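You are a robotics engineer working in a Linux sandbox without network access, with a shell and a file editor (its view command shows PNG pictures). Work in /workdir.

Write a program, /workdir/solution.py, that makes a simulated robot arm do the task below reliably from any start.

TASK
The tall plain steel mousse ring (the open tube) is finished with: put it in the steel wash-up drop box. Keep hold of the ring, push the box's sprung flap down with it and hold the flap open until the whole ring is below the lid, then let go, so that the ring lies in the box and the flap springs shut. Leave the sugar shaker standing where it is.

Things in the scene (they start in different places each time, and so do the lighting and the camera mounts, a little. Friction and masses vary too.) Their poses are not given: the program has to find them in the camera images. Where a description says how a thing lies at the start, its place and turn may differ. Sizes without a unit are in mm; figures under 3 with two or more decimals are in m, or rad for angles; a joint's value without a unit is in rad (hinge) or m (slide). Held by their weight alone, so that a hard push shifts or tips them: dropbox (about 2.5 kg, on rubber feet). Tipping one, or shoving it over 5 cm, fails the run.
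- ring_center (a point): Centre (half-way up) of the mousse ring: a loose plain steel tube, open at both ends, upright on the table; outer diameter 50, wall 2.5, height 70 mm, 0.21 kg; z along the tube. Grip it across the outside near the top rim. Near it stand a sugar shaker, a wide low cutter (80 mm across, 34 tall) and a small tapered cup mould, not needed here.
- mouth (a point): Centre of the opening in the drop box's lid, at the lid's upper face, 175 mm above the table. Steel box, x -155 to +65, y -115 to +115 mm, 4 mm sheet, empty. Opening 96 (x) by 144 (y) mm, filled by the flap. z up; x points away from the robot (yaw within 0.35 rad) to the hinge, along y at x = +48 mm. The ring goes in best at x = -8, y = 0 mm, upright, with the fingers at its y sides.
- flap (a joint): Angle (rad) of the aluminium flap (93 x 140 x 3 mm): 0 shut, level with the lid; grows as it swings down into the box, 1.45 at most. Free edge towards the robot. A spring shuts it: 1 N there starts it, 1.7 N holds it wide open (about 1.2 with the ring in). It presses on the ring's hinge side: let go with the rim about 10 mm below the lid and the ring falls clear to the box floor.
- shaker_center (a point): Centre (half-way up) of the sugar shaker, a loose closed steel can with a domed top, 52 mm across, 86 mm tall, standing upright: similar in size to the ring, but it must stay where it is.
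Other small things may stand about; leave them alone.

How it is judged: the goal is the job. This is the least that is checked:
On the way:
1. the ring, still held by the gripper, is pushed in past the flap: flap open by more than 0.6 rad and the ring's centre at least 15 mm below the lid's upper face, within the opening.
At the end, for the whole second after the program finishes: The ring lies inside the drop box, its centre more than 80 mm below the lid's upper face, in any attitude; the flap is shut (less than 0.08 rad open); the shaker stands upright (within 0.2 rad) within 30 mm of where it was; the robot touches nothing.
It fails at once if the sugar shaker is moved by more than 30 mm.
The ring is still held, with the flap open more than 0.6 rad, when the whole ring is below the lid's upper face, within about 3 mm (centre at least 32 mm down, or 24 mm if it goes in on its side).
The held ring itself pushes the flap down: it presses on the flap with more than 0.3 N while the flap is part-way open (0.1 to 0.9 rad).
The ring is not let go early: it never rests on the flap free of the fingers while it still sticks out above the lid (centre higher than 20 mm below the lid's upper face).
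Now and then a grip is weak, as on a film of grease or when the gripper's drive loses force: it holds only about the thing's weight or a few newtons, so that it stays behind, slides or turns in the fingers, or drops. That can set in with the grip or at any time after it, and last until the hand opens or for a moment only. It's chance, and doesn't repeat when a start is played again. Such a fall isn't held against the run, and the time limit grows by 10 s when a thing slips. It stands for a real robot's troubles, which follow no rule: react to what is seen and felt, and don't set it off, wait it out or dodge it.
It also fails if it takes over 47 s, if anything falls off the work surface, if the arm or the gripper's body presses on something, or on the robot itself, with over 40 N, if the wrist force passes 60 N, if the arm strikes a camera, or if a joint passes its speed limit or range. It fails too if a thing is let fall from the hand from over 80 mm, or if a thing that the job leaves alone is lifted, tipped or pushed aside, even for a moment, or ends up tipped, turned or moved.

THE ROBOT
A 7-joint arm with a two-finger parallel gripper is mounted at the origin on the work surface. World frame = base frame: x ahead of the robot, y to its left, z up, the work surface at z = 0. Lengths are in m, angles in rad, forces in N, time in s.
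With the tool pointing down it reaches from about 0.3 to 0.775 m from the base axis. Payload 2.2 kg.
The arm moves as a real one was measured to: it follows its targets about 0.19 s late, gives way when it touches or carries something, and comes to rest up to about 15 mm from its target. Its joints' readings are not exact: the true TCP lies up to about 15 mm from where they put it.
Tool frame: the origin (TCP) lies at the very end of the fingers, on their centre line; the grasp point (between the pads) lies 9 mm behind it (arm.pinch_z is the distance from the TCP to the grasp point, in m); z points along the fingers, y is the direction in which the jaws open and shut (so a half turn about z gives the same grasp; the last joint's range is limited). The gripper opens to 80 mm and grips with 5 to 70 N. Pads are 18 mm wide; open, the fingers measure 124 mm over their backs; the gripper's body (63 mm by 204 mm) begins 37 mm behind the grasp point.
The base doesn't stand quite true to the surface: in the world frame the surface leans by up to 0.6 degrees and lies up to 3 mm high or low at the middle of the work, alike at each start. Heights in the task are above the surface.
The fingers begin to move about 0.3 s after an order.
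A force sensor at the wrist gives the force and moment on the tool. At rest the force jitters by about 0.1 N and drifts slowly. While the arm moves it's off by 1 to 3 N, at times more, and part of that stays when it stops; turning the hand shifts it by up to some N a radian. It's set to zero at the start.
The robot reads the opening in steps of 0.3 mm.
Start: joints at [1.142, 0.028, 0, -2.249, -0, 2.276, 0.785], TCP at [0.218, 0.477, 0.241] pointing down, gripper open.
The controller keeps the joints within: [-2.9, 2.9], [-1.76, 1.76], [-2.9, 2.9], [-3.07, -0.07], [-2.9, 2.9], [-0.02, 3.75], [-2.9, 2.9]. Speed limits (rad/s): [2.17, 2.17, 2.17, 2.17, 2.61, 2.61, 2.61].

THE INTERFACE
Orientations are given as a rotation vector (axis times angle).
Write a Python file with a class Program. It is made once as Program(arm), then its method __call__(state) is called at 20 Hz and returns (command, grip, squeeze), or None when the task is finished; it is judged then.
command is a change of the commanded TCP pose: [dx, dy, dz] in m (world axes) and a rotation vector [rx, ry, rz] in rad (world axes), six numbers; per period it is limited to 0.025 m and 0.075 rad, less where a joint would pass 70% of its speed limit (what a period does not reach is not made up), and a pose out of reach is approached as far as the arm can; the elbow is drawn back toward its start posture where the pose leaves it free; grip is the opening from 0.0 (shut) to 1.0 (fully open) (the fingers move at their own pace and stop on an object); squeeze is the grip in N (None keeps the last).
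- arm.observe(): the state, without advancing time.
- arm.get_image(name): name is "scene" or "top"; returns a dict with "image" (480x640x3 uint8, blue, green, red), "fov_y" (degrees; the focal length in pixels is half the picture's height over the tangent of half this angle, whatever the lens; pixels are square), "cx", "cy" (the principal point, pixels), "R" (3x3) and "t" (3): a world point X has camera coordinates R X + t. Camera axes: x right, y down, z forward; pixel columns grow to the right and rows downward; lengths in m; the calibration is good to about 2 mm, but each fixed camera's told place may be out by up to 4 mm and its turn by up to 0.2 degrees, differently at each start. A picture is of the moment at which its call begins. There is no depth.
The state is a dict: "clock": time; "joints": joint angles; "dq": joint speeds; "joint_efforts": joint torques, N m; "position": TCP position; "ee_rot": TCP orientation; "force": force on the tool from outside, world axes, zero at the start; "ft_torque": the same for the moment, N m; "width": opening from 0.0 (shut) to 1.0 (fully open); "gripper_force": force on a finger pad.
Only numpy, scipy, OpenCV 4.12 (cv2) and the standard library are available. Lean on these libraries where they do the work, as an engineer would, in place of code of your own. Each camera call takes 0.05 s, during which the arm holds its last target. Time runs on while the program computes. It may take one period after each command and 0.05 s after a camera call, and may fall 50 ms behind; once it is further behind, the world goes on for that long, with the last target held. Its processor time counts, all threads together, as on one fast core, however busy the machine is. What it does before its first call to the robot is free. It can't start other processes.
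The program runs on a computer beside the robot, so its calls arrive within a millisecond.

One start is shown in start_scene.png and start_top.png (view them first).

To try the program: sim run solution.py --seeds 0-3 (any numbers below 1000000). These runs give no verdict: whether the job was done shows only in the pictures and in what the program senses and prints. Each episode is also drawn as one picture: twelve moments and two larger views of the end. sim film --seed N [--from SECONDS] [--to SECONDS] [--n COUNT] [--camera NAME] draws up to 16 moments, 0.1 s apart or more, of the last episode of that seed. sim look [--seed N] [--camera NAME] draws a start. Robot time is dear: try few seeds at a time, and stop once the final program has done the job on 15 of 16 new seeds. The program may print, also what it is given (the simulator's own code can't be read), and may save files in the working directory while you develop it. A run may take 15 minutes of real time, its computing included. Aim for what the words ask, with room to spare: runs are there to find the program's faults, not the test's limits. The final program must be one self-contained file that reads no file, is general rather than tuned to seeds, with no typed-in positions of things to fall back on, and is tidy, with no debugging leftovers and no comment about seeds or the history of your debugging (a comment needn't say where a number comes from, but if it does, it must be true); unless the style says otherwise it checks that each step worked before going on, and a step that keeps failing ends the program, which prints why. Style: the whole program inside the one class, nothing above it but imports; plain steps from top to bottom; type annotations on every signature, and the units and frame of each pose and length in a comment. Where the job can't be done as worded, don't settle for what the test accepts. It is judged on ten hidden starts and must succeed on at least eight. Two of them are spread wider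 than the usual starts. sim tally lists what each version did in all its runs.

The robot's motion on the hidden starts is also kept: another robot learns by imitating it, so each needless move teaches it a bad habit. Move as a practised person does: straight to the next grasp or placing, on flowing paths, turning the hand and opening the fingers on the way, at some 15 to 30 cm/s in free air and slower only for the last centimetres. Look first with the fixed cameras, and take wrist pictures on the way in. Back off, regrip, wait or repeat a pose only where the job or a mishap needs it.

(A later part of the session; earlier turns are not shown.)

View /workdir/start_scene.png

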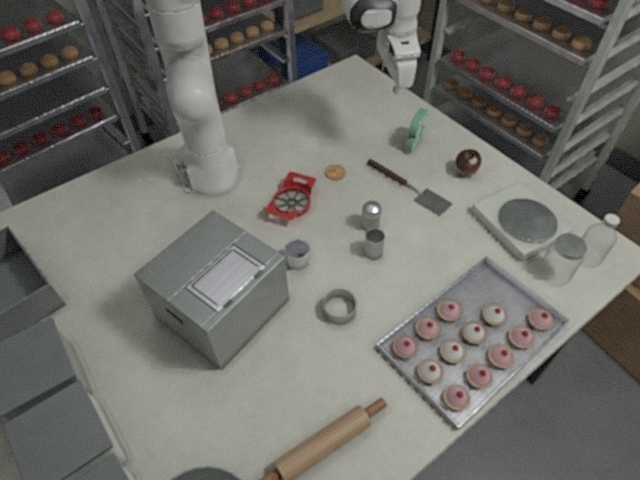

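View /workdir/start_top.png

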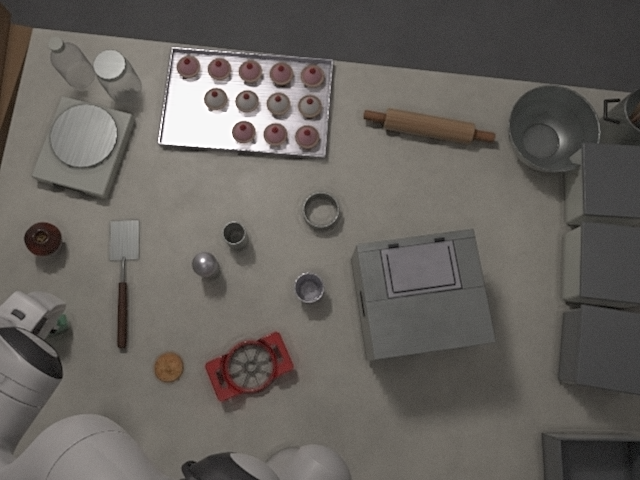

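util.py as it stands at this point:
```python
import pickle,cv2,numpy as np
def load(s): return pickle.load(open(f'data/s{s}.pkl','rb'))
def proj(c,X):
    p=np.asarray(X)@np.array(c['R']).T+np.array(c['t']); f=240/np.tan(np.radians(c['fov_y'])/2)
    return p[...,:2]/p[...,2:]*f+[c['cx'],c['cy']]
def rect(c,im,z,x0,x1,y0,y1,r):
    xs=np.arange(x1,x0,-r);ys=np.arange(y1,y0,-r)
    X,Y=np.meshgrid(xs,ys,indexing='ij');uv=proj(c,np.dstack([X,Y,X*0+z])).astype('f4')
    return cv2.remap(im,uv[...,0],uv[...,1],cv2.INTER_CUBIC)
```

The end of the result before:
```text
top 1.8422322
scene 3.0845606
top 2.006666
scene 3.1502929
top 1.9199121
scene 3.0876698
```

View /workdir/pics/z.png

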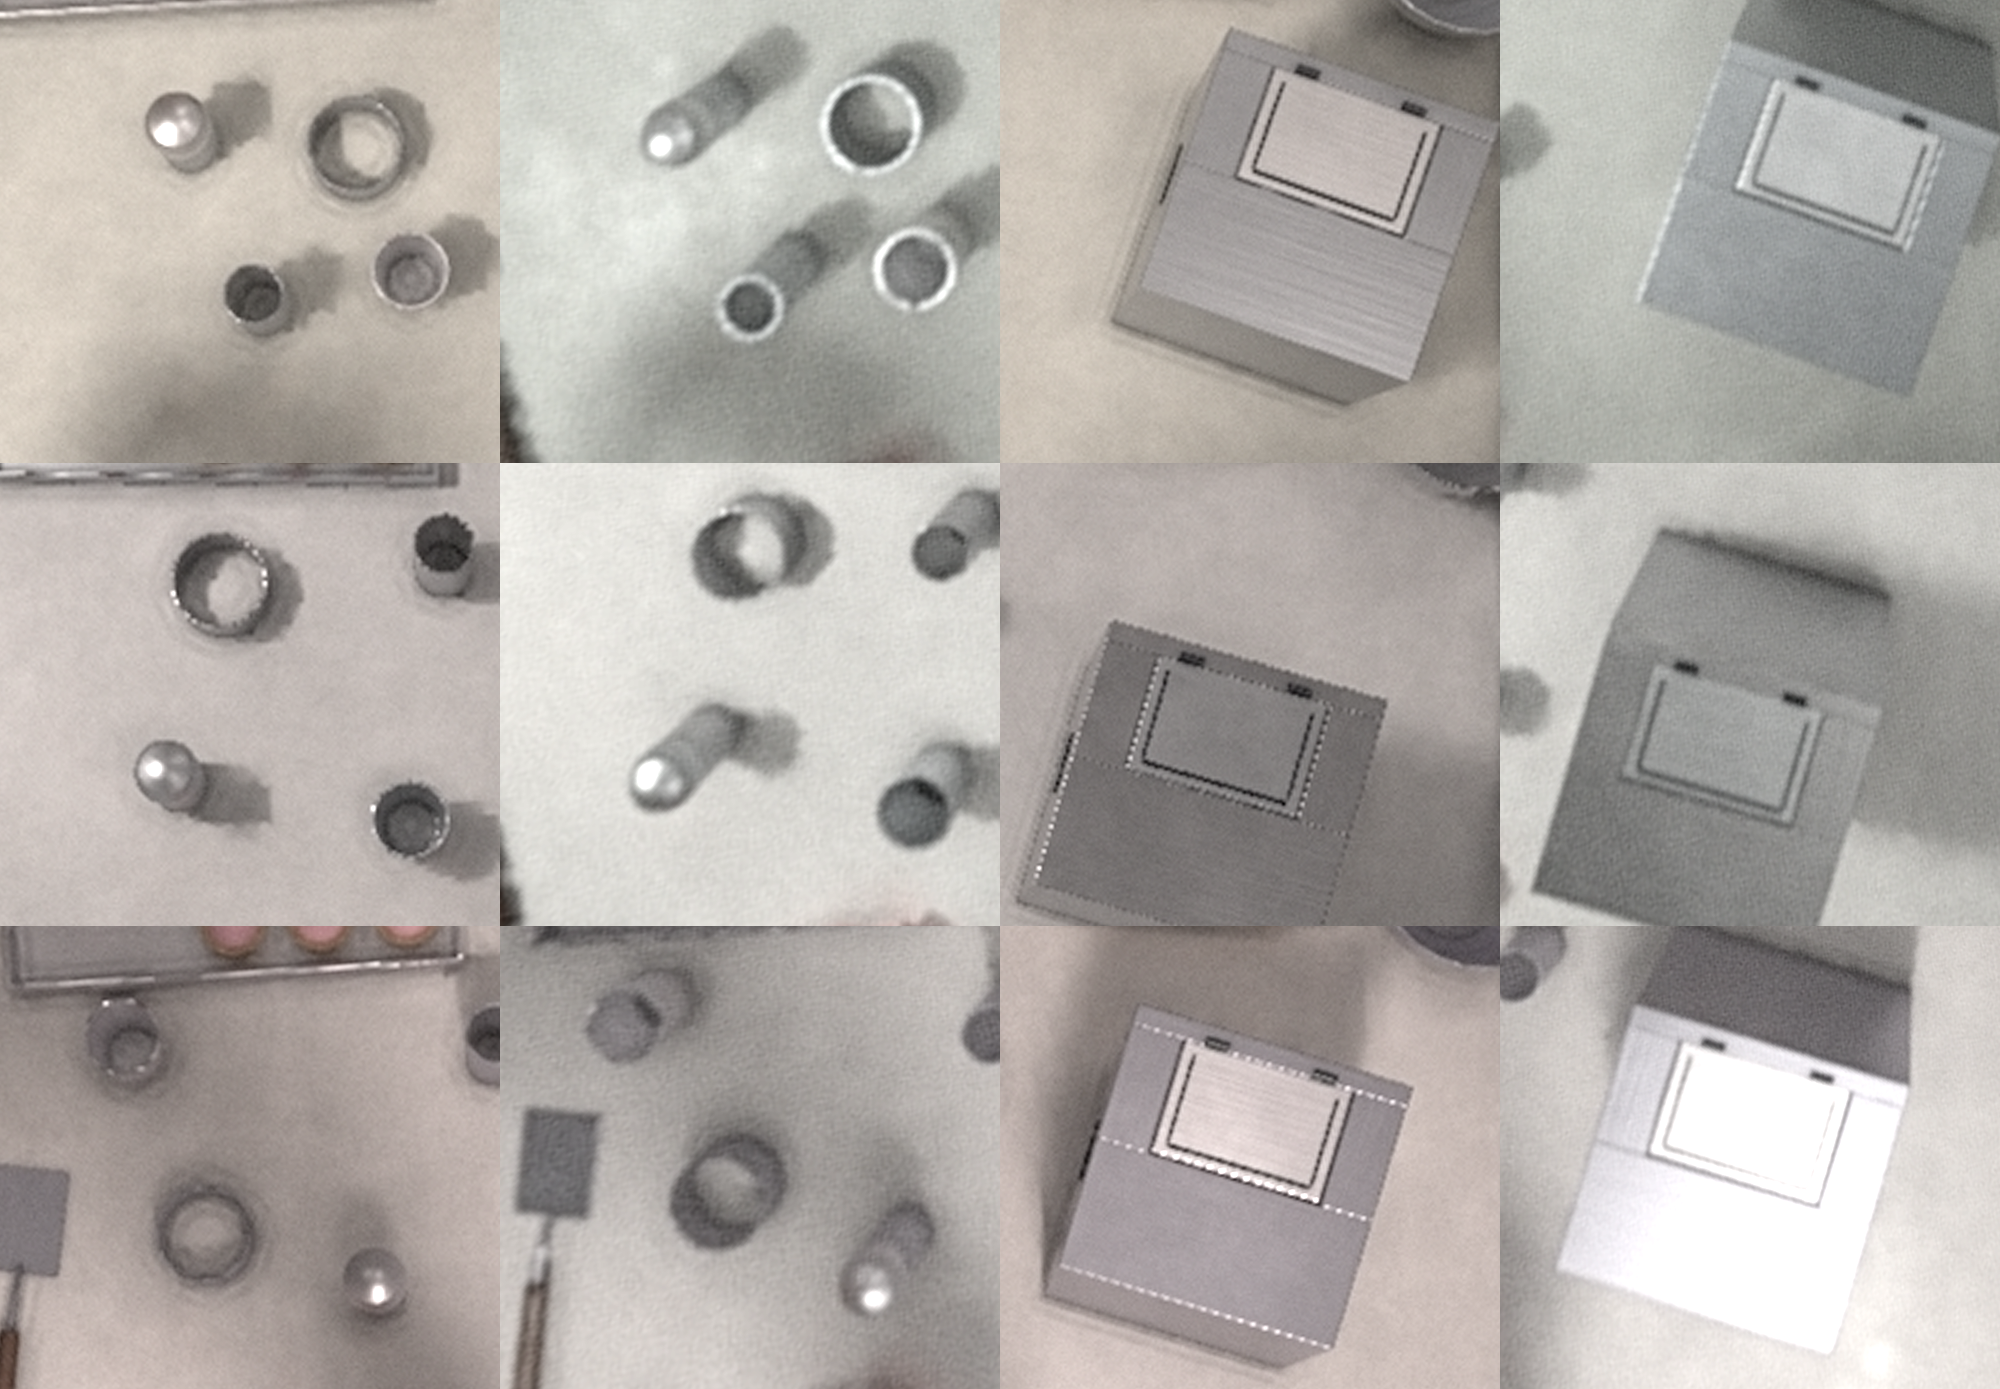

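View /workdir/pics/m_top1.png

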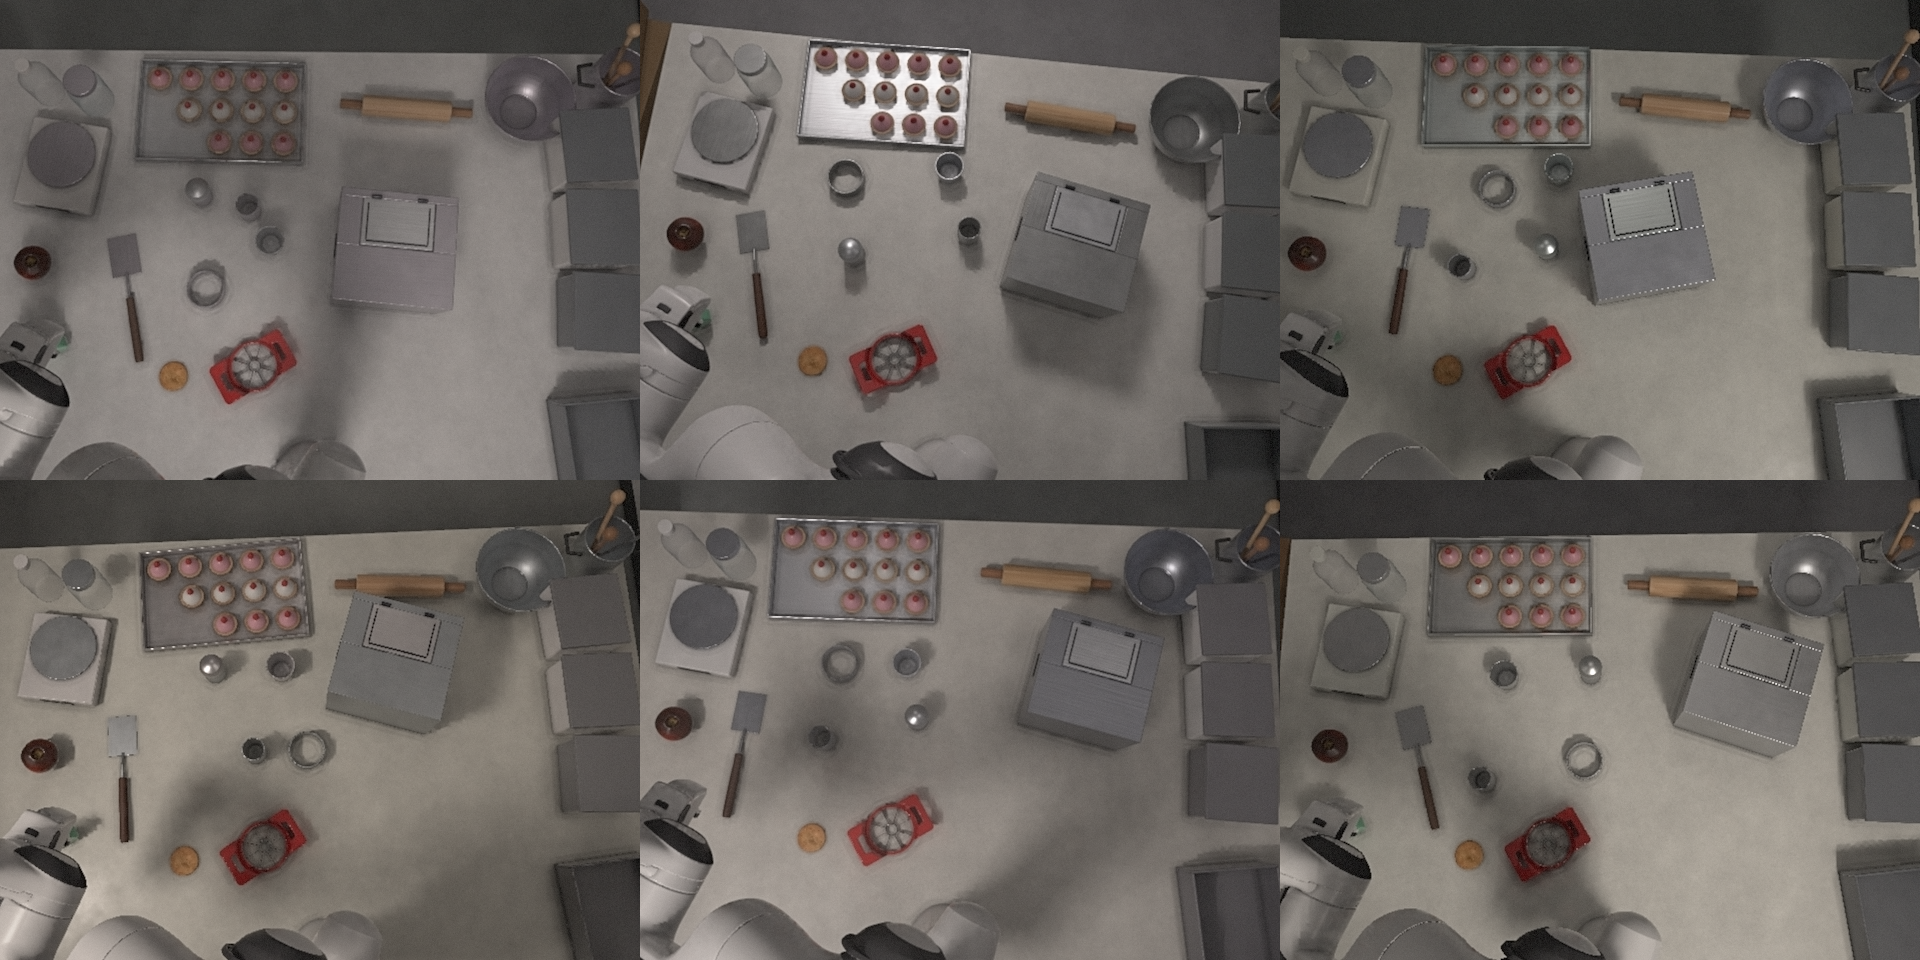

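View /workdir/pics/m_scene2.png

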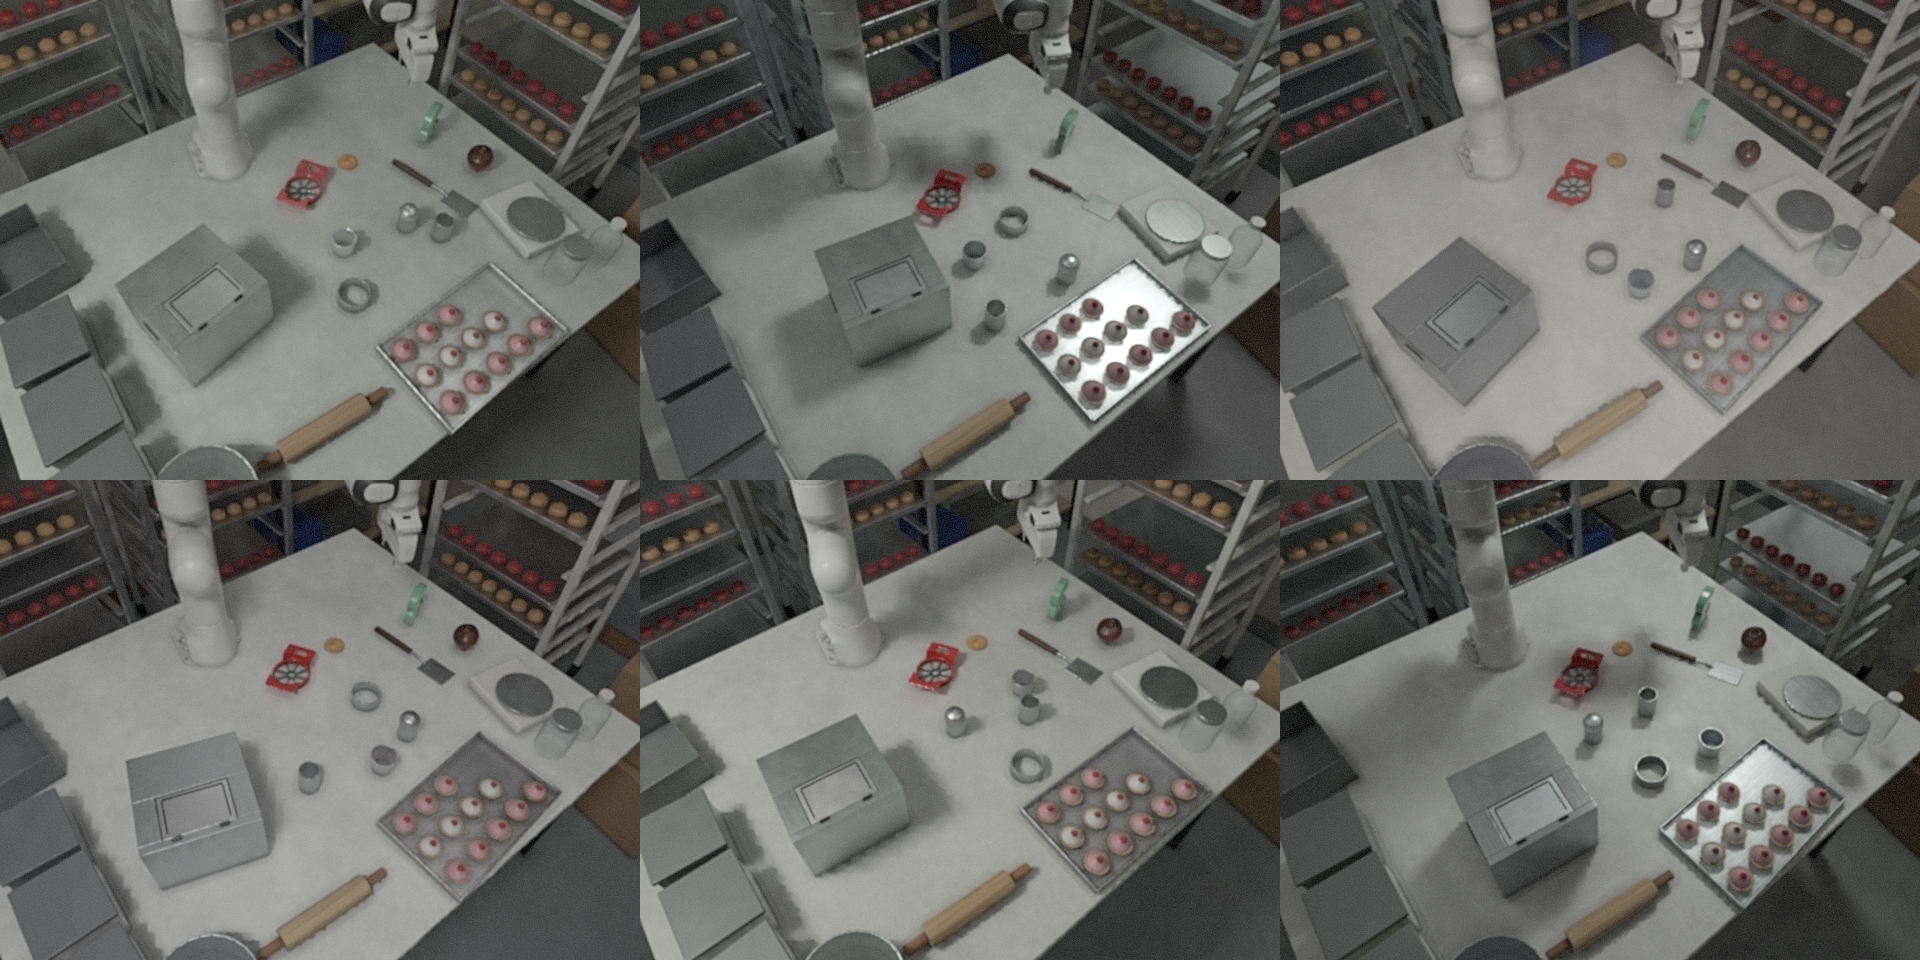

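```bash
cd /workdir; cat > det.py <<'E'
from util import *
import time
from scipy import ndimage, optimize
def grey(c): return np.log(cv2.cvtColor(c['image'],cv2.COLOR_BGR2GRAY).astype('f4')+8)
def samp(im,uv):
    sh=uv.shape[:-1]; u=uv.reshape(-1,sh[-1],2).astype('f4')
    return cv2.remap(im,u,None,cv2.INTER_LINEAR).reshape(sh+im.shape[2:])
def plane(x0,x1,y0,y1,r,z):
    X,Y=np.meshgrid(np.arange(x0,x1,r),np.arange(y0,y1,r),indexing='ij'); return np.dstack([X,Y,X*0+z])
def Rz(a): c,s=np.cos(a),np.sin(a); return np.array([[c,-s,0],[s,c,0],[0,0,1]])
U=np.vstack([np.linspace([-.0465,-.068,0],[-.0465,.068,0],36),np.linspace([-.044,-.071,0],[.04,-.071,0],22),np.linspace([-.044,.071,0],[.04,.071,0],22),
  np.linspace([.052,-.051,0],[.052,-.037,0],8),np.linspace([.052,.051,0],[.052,.037,0],8)])
def ridge(c):
    g=cv2.GaussianBlur(grey(c),(0,0),.6)
    return np.sqrt(cv2.morphologyEx(g,cv2.MORPH_BLACKHAT,np.ones((5,5)))+.02)
def box(cs):
    rs=[ridge(c) for c in cs]
    r=.003;P=plane(.2,.9,-.6,.6,r,.175); m=samp(cv2.GaussianBlur(rs[0],(0,0),.7),proj(cs[0],P)); best=(-1,)
    for a in np.arange(-.6,.61,.05):
        T=np.zeros((65,65),'f4'); q=np.round(U@Rz(a).T/r).astype(int)+32; T[q[:,0],q[:,1]]=1
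        s=cv2.matchTemplate(m,cv2.GaussianBlur(T,(0,0),.7),cv2.TM_CCOEFF_NORMED); _,v,_,l=cv2.minMaxLoc(s)
        if v>best[0]: best=(v,np.r_[P[l[1]+32,l[0]+32,:2],a])
    out=[]
    for c,rd in zip(cs,rs):
        p=best[1]
        G=plane(p[0]-.02,p[0]+.02,p[1]-.02,p[1]+.02,.001,.175).reshape(-1,3)
        s=samp(rd,proj(c,G[:,None]+U@Rz(p[2]).T)).mean(1); p=np.r_[G[s.argmax(),:2],p[2]]
        f=lambda p:-samp(rd,proj(c,U@Rz(p[2]).T+[p[0],p[1],.175])).mean()
        o=optimize.minimize(f,p,method='Nelder-Mead',options=dict(initial_simplex=p+np.vstack([np.zeros(3),np.diag([.001,.001,.02])])))
        out.append(o.x)
    return best[0],out
if __name__=='__main__':
  T=[[],[]]
  for s in range(24):
    d=load(s);cs=[d['top'][0],d['scene'][0]];t=time.process_time();v,o=box(cs);print(s,round(v,2),o[0].round(3),((o[1]-o[0])*1000).round(1),round(time.process_time()-t,2))
    for k in (0,1):
        P=plane(-.18,.09,-.135,.135,.0003,0)@Rz(o[k][2]).T+[*o[k][:2],.175]; T[k].append(samp(cs[k]['image'],proj(cs[k],P)))
  cv2.imwrite('pics/z.png',np.hstack([np.mean(t,0)*1.5 for t in T]))
E
python3 det.py
```

View /workdir/pics/z.png

```text
0 0.49 [ 0.572  0.491 -0.157] [-9.2 18.6  9.2] 0.06
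1 0.51 [ 0.564  0.502 -0.155] [-13.2  17.3  33.2] 0.05
2 0.45 [ 0.49  -0.233 -0.287] [-16.2   5.7   4.2] 0.05
3 0.47 [ 0.67   0.295 -0.023] [ -0.6  -6.9 -61.5] 0.05
4 0.5 [ 0.564  0.49  -0.152] [-22.8  14.7  24.3] 0.05
5 0.52 [ 0.568  0.493 -0.153] [ -20.5   14.7 -135.2] 0.05
6 0.52 [ 0.512 -0.168 -0.083] [-9.5  3.3 -2.1] 0.05
7 0.5 [ 0.759 -0.167 -0.074] [  10.     2.5 -101. ] 0.05
8 0.5 [ 0.572  0.493 -0.16 ] [-18.2   5.8   8.2] 0.05
9 0.47 [ 0.574  0.494 -0.152] [ -22.2   18.8 -117.3] 0.05
10 0.52 [ 0.573  0.492 -0.168] [-23.9   9.5 138.2] 0.05
11 0.51 [ 0.586 -0.315 -0.33 ] [ 0.7 -2.2  1.3] 0.05
12 0.59 [ 0.482 -0.286  0.182] [ 3.4 -2.2  3. ] 0.05
13 0.45 [ 0.492 -0.191 -0.166] [-4.5 -0.3  2.4] 0.05
14 0.62 [ 0.506 -0.317  0.255] [-0.8  0.2  0.6] 0.05
15 0.67 [ 0.528 -0.315 -0.317] [ 1.2 -1.5  6.3] 0.05
16 0.58 [ 0.488 -0.309 -0.104] [ 4.1  7.4 -1.4] 0.05
17 0.52 [ 0.567  0.498 -0.14 ] [ -12.6    7.8 -187.8] 0.05
18 0.51 [ 0.469 -0.205 -0.292] [ 2.9  0.2 -3.7] 0.05
19 0.52 [ 0.571  0.495 -0.149] [ -15.5    7.9 -115.8] 0.05
20 0.51 [ 0.57   0.493 -0.163] [-26.6  14.2  32.7] 0.05
21 0.51 [ 0.507 -0.125 -0.287] [-6.6 -2.4 -4.1] 0.05
22 0.42 [0.691 0.266 0.04 ] [ -18.7    7.2 -168.3] 0.05
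23 0.52 [ 0.476 -0.115 -0.275] [ 1.8 -6.8 -8.2] 0.05
[ WARN:0@2.865] global loadsave.cpp:1063 imwrite_ Unsupported depth image for selected encoder is fallbacked to CV_8U.
```

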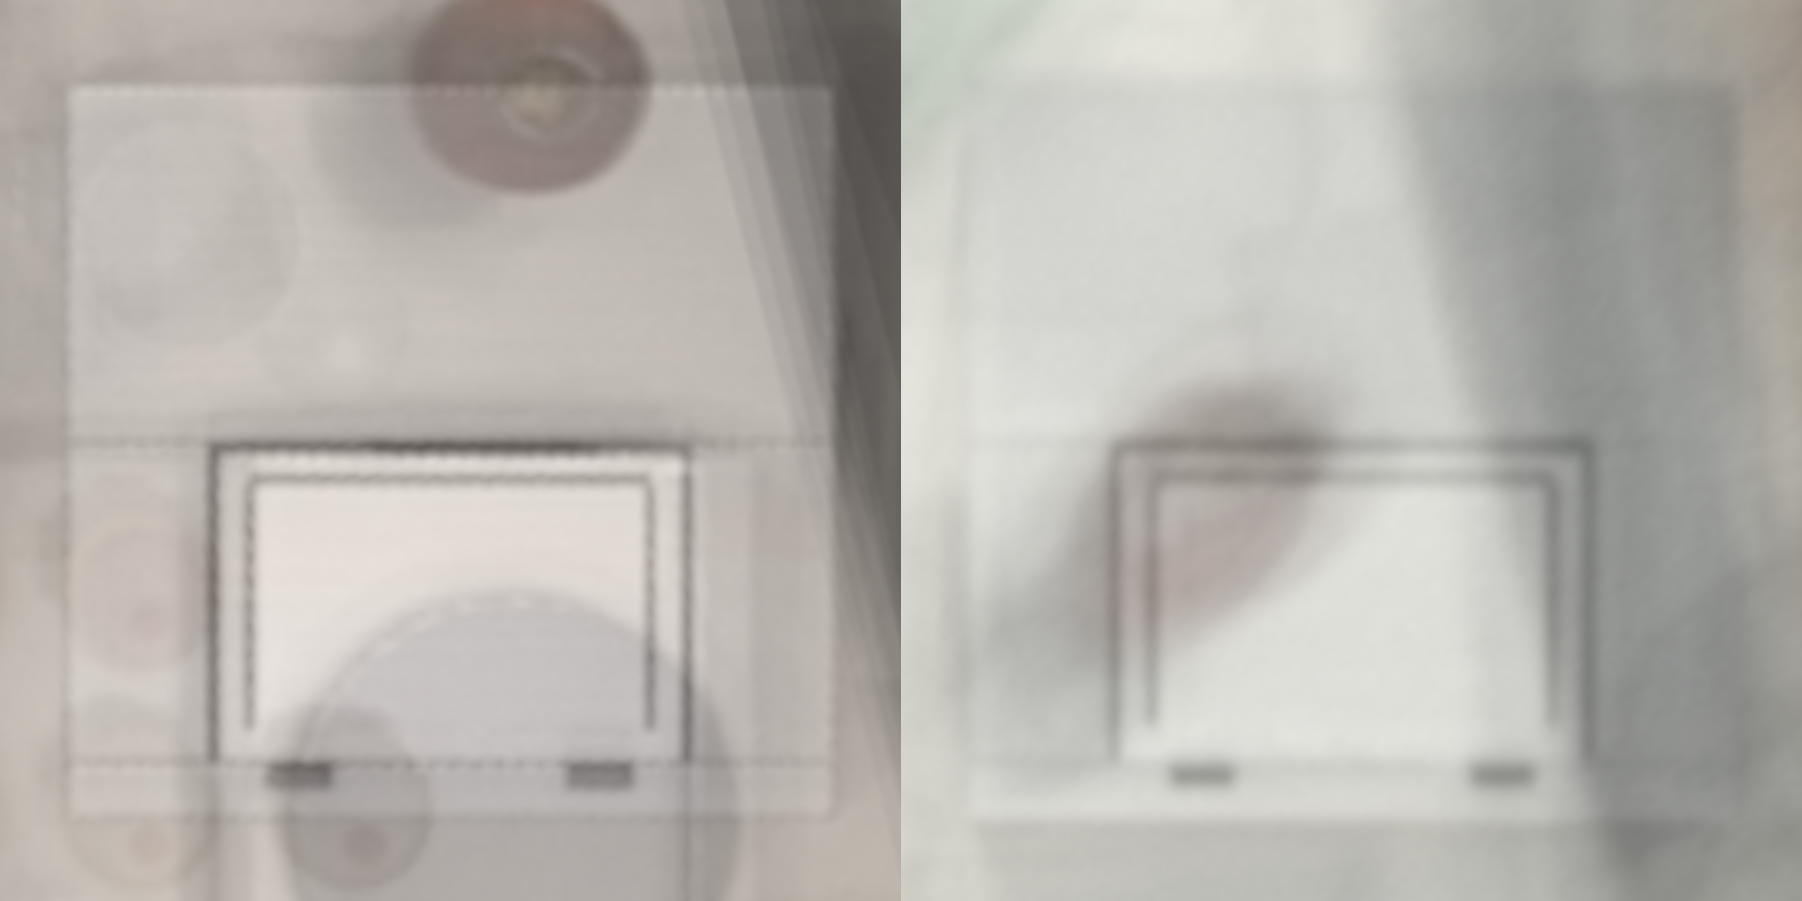

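```bash
cd /workdir; python3 - <<'E'
t=open('det.py').read()
a=t.index('U=np');b=t.index('def ridge')
t=t[:a]+'''segs=[(-47,-71,-47,71),(-47,-71,46,-71),(-47,71,46,71),(-36.5,-60,-36.5,60),(-36.5,-60,37,-60),(-36.5,60,37,60),(51,-53,51,-37),(51,53,51,37),(53,-53,53,-37),(53,53,53,37)]
U=np.vstack([np.linspace([a,b,0],[c,d,0],int(np.hypot(c-a,d-b)/3)) for a,b,c,d in segs])/1000
'''+t[b:]
t=t[:t.index("if __name__")]+'''
def grad(c):
    g=cv2.GaussianBlur(grey(c),(0,0),.7)
    return np.dstack([cv2.Sobel(g,-1,1,0),cv2.Sobel(g,-1,0,1)])/8
def eye(c): return -np.array(c['R']).T@np.array(c['t'])
def outline(c,p,r=.025,h=.07,rb=None):
    rb=rb or r
    e=eye(c)-p; a0=np.arctan2(e[1],e[0])
    parts=[]
    def arc(a,r,z): 
        a=a+a0; return np.c_[r*np.cos(a),r*np.sin(a),a*0+z],np.c_[-np.sin(a),np.cos(a),a*0]
    half=np.linspace(-1.45,1.45,14)
    parts=[arc(half+np.pi,r-.001,h),arc(half,r-.0025,h),arc(half,rb,0)]
    for s in(-1,1):
        a=np.array([s*np.pi/2]); A=arc(a,rb,0)[0][0];B=arc(a,r,h)[0][0]
        parts.append((np.linspace(A,B,7),np.tile((B-A)/h,(7,1))))
    return np.vstack([q[0] for q in parts]),np.vstack([q[1] for q in parts])
def score(c,g,p,G,**k):
    X,T=outline(c,p,**k); t=proj(c,p+X+T*1e-3)-proj(c,p+X); t/=np.linalg.norm(t,axis=1)[:,None]
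    v=samp(g,proj(c,G)[:,None]+(proj(c,p+X)-proj(c,p))); al=abs((v*t).sum(-1)); ac=abs(v[...,0]*t[:,1]-v[...,1]*t[:,0])
    return ((ac-al)/(np.hypot(ac,al)+.02))
def ring(cs):
    gs=[grad(c) for c in cs]; r=.002;P=plane(.25,.8,-.5,.5,r,.07); tot=0
    k=np.arange(-16,17)*r; Z=k[:,None]+1j*k[None]; K=np.exp(-((abs(Z)-.0235)/.0015)**2/2); K=K/K.sum()*np.exp(2j*np.angle(Z))
    for i,c in enumerate(cs):
        m=cv2.GaussianBlur(samp(grey(c),proj(c,P)),(0,0),.8); gx,gy=np.gradient(m); n=gx*gx+gy*gy+.02**2
        s=cv2.filter2D((gx*gx-gy*gy)/n,-1,K.real)+cv2.filter2D(2*gx*gy/n,-1,K.imag)
        tot=tot+(cv2.dilate(s,np.ones((15,15))) if i else s)
    pk=np.argwhere(tot==cv2.dilate(tot,np.ones((15,15)))); pk=pk[np.argsort(-tot[tuple(pk.T)])][:14]
    res=[]
    for i,j in pk:
        p=P[i,j]*[1,1,0]; o=[]
        for c,g,w in zip(cs,gs,(.006,.02)):
            G=plane(p[0]-w,p[0]+w,p[1]-w,p[1]+w,.001,0).reshape(-1,3); S=score(c,g,p,G); s=S.mean(1); b=G[s.argmax()]
            a=np.linspace(0,6.28,24); C=np.c_[np.cos(a),np.sin(a),a*0]
            inn=samp(c['image'],proj(c,np.vstack([C*.016,C*.008])+b+[0,0,.07])).astype(float); out=samp(c['image'],proj(c,C*.05+b+[0,0,.07])).astype(float)
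            ratio=inn.mean(0)/np.median(out,0)
            o.append(np.r_[s.max(),ratio.mean(),np.ptp(np.log(ratio)),b[:2]])
        res.append(np.concatenate(o))
    res=np.array(res); return res[np.argsort(-res[:,0]-res[:,5])]
if __name__=='__main__':
  np.set_printoptions(suppress=True,linewidth=200,precision=3)
  T=[]
  for s in range(24):
    d=load(s);cs=[d['top'][0],d['scene'][0]];t=time.process_time();v,o=box(cs);R=ring(cs);print(s,round(v,2),o[0].round(3),((o[1]-o[0])*1000).round(1),(R[0,8:]-R[0,3:5])*1000,round(time.process_time()-t,2));print(R[:3])
    row=[]
    for k in (0,1):
        p=np.r_[R[0,3+5*k:5+5*k],0]; u=proj(cs[k],p+[0,0,.035]).astype(int)-24
        im=cv2.convertScaleAbs(cv2.resize(cs[k]['image'][u[1]:u[1]+48,u[0]:u[0]+48],None,fx=5,fy=5,interpolation=cv2.INTER_CUBIC),alpha=1.4)
        for q in (proj(cs[k],p+outline(cs[k],p)[0])-u)*5+2: cv2.circle(im,tuple(map(int,q)),1,(0,0,255),-1)
        row.append(im)
    T.append(np.hstack(row))
  cv2.imwrite('pics/z.png',np.vstack([np.hstack(T[i:i+4]) for i in range(0,24,4)]))
'''
open('det.py','w').write(t)
E
python3 det.py
```

View /workdir/pics/z.png

```text
0 0.86 [ 0.578 -0.32  -0.343] [-10.3   0.5  -3.2] [-11.  -1.] 0.18
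[[0.563 0.421 0.012 0.465 0.167 0.627 0.675 0.045 0.454 0.166]
 [0.589 1.013 0.044 0.604 0.231 0.571 0.892 0.023 0.593 0.23 ]
 [0.556 0.652 0.042 0.479 0.041 0.569 0.708 0.034 0.486 0.036]]
1 0.82 [ 0.546 -0.16   0.313] [ 3.6 -6.2  0.6] [ 10. -11.] 0.18
[[0.623 0.474 0.012 0.456 0.166 0.628 0.572 0.051 0.466 0.155]
 [0.421 0.548 0.056 0.59  0.253 0.524 0.643 0.063 0.604 0.237]
 [0.384 0.908 0.019 0.436 0.268 0.546 0.86  0.031 0.442 0.274]]
2 0.79 [ 0.48  -0.231 -0.286] [-6.6  3.4  3.8] [-8. -1.] 0.17
[[0.671 0.362 0.003 0.637 0.017 0.68  0.475 0.012 0.629 0.016]
 [0.615 0.903 0.032 0.455 0.24  0.527 0.878 0.027 0.445 0.238]
 [0.387 0.504 0.012 0.616 0.016 0.682 0.475 0.012 0.629 0.016]]
3 0.8 [ 0.425 -0.189  0.057] [-1.   2.7 -1.9] [2. 1.] 0.17
[[0.624 0.377 0.017 0.388 0.288 0.709 0.363 0.037 0.39  0.289]
 [0.539 0.974 0.05  0.402 0.077 0.562 0.952 0.053 0.395 0.078]
 [0.494 0.462 0.061 0.589 0.085 0.505 0.459 0.065 0.594 0.079]]
4 0.86 [ 0.543 -0.251 -0.296] [-1.   2.4  2.9] [1. 4.] 0.17
[[ 0.759  0.381  0.032  0.612 -0.026  0.678  0.537  0.041  0.613 -0.022]
 [ 0.397  0.949  0.027  0.422  0.072  0.524  1.239  0.024  0.41   0.077]
 [ 0.415  0.745  0.033  0.602  0.263  0.427  0.809  0.041  0.614  0.275]]
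5 0.82 [ 0.593 -0.193 -0.153] [0.2 0.3 0.2] [ 0. -2.] 0.17
[[0.669 0.299 0.04  0.586 0.243 0.631 0.36  0.061 0.586 0.241]
 [0.586 0.986 0.047 0.593 0.074 0.646 0.814 0.038 0.59  0.072]
 [0.424 0.623 0.065 0.425 0.236 0.632 0.566 0.095 0.43  0.234]]
6 0.82 [ 0.502 -0.167 -0.082] [ 0.8  2.5 -3.7] [4. 3.] 0.18
[[0.652 0.56  0.016 0.561 0.138 0.605 0.614 0.031 0.565 0.141]
 [0.516 0.893 0.016 0.595 0.249 0.503 0.869 0.013 0.594 0.253]
 [0.382 0.903 0.018 0.577 0.233 0.512 0.894 0.018 0.595 0.248]]
7 0.85 [ 0.53  -0.231 -0.191] [-2.8  2.8 -4.2] [2. 3.] 0.17
[[ 0.643  0.319  0.002  0.508 -0.01   0.655  0.512  0.013  0.51  -0.007]
 [ 0.527  0.982  0.054  0.441  0.237  0.539  0.901  0.038  0.433  0.243]
 [ 0.704  0.744  0.311  0.732  0.066  0.278  0.883  0.173  0.748  0.055]]
8 0.8 [ 0.522 -0.1    0.201] [ 4.5 -0.   0.5] [ 7. -2.] 0.17
[[0.713 0.339 0.041 0.418 0.268 0.648 0.516 0.073 0.425 0.266]
 [0.399 1.473 0.065 0.46  0.09  0.396 0.997 0.048 0.47  0.093]
 [0.462 0.941 0.078 0.625 0.069 0.309 0.981 0.066 0.643 0.073]]
9 0.83 [ 0.64  -0.181 -0.307] [-7.5  3.2 -3.4] [-9. -1.] 0.17
[[0.587 1.073 0.051 0.623 0.225 0.611 0.802 0.02  0.614 0.224]
 [0.55  0.383 0.016 0.434 0.135 0.59  0.553 0.058 0.422 0.137]
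 [0.426 0.539 0.05  0.61  0.07  0.578 0.515 0.033 0.619 0.067]]
10 0.82 [ 0.588 -0.299 -0.246] [ 2.3  4.6 -3.5] [2. 6.] 0.16
[[0.561 0.587 0.026 0.415 0.275 0.618 0.554 0.055 0.417 0.281]
 [0.507 1.06  0.066 0.467 0.072 0.618 0.939 0.04  0.469 0.077]
 [0.522 0.627 0.075 0.584 0.098 0.548 0.677 0.074 0.597 0.095]]
11 0.87 [ 0.587 -0.315 -0.327] [ 0.  -1.4 -3.8] [-6.  2.] 0.16
[[0.639 0.898 0.048 0.599 0.025 0.525 0.971 0.031 0.593 0.027]
 [0.526 0.439 0.011 0.359 0.262 0.634 0.538 0.036 0.359 0.261]
 [0.464 0.941 0.047 0.58  0.027 0.53  0.968 0.031 0.594 0.027]]
12 0.87 [ 0.482 -0.286  0.185] [ 3.1 -1.9 -4.2] [ 4. -4.] 0.16
[[0.684 0.356 0.024 0.563 0.333 0.622 0.699 0.036 0.567 0.329]
 [0.562 0.612 0.028 0.453 0.096 0.396 0.812 0.028 0.468 0.081]
 [0.383 1.197 0.022 0.483 0.274 0.513 1.077 0.02  0.488 0.274]]
13 0.79 [ 0.492 -0.191 -0.169] [-4.8 -0.   3.6] [-5. -5.] 0.17
[[ 0.636  0.453  0.012  0.627  0.001  0.595  0.495  0.039  0.622 -0.004]
 [ 0.512  1.124  0.022  0.636  0.224  0.571  0.915  0.024  0.63   0.218]
 [ 0.452  0.754  0.039  0.45   0.058  0.462  0.577  0.068  0.455  0.062]]
14 0.85 [ 0.506 -0.317  0.254] [-1.2  0.4  1.1] [-1.  1.] 0.16
[[0.683 0.315 0.033 0.407 0.303 0.771 0.529 0.026 0.406 0.304]
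 [0.502 0.978 0.021 0.609 0.223 0.66  0.887 0.037 0.609 0.223]
 [0.505 0.4   0.083 0.596 0.065 0.408 0.665 0.068 0.596 0.063]]
15 0.85 [ 0.529 -0.315 -0.318] [-0.3 -1.3 -2.7] [ 3. -4.] 0.16
[[ 0.515  0.432  0.004  0.536 -0.049  0.692  0.551  0.028  0.539 -0.053]
 [ 0.536  0.902  0.017  0.571  0.238  0.637  0.834  0.015  0.572  0.238]
 [ 0.372  0.675  0.019  0.593  0.119  0.393  0.636  0.026  0.609  0.116]]
16 0.88 [ 0.488 -0.309 -0.106] [ 4.   7.7 -2.5] [4. 7.] 0.16
[[0.701 0.362 0.023 0.504 0.213 0.621 0.595 0.029 0.508 0.22 ]
 [0.563 0.917 0.04  0.421 0.041 0.61  0.929 0.028 0.418 0.049]
 [0.475 0.576 0.048 0.419 0.26  0.347 0.658 0.045 0.438 0.262]]
17 0.72 [ 0.577 -0.24  -0.092] [ 6.3 -4.4  0.1] [ 6. -7.] 0.17
[[0.558 0.93  0.049 0.411 0.035 0.573 0.946 0.04  0.417 0.028]
 [0.519 0.469 0.014 0.423 0.202 0.589 0.464 0.032 0.428 0.194]
 [0.44  0.573 0.054 0.616 0.246 0.645 0.472 0.1   0.631 0.228]]
18 0.84 [ 0.47  -0.205 -0.292] [ 2.9  0.5 -7.4] [8. 0.] 0.16
[[0.657 0.38  0.024 0.435 0.183 0.704 0.453 0.041 0.443 0.183]
 [0.632 0.864 0.092 0.448 0.073 0.596 0.87  0.062 0.448 0.074]
 [0.391 0.632 0.113 0.612 0.048 0.352 0.744 0.105 0.626 0.053]]
19 0.84 [ 0.618 -0.2   -0.304] [-6.7 -2.4 -4.4] [-6.  1.] 0.16
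[[0.596 0.457 0.003 0.477 0.059 0.69  0.452 0.027 0.471 0.06 ]
 [0.53  1.138 0.042 0.638 0.232 0.548 1.005 0.06  0.627 0.232]
 [0.337 1.051 0.054 0.623 0.222 0.562 1.006 0.056 0.628 0.232]]
20 0.8 [ 0.575 -0.302  0.026] [  0.1   1.5 -11. ] [4. 0.] 0.16
[[0.753 0.347 0.041 0.48  0.274 0.645 0.48  0.069 0.484 0.274]
 [0.627 0.936 0.042 0.59  0.241 0.491 1.042 0.025 0.586 0.245]
 [0.62  0.566 0.056 0.432 0.049 0.479 0.505 0.042 0.443 0.043]]
21 0.84 [ 0.507 -0.125 -0.289] [-6.8 -2.  -0.6] [-5.  0.] 0.16
[[0.594 0.503 0.009 0.434 0.151 0.684 0.383 0.022 0.429 0.151]
 [0.576 0.899 0.026 0.618 0.21  0.662 0.94  0.038 0.61  0.209]
 [0.356 0.615 0.02  0.596 0.201 0.659 0.958 0.039 0.611 0.21 ]]
22 0.72 [ 0.632 -0.218  0.107] [-2.7  4.3 -7.6] [-1.  6.] 0.16
[[0.65  0.351 0.027 0.448 0.114 0.614 0.629 0.032 0.447 0.12 ]
 [0.507 0.923 0.081 0.643 0.246 0.536 0.992 0.066 0.638 0.254]
 [0.65  0.481 0.349 0.734 0.189 0.247 0.929 0.028 0.745 0.204]]
23 0.81 [ 0.476 -0.115 -0.273] [-2.2  5.9  9.1] [-2.  5.] 0.16
[[0.647 0.33  0.029 0.482 0.213 0.738 0.495 0.063 0.48  0.218]
 [0.513 1.046 0.059 0.616 0.024 0.614 1.067 0.054 0.606 0.032]
 [0.577 0.797 0.312 0.745 0.035 0.225 0.879 0.121 0.76  0.035]]
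```

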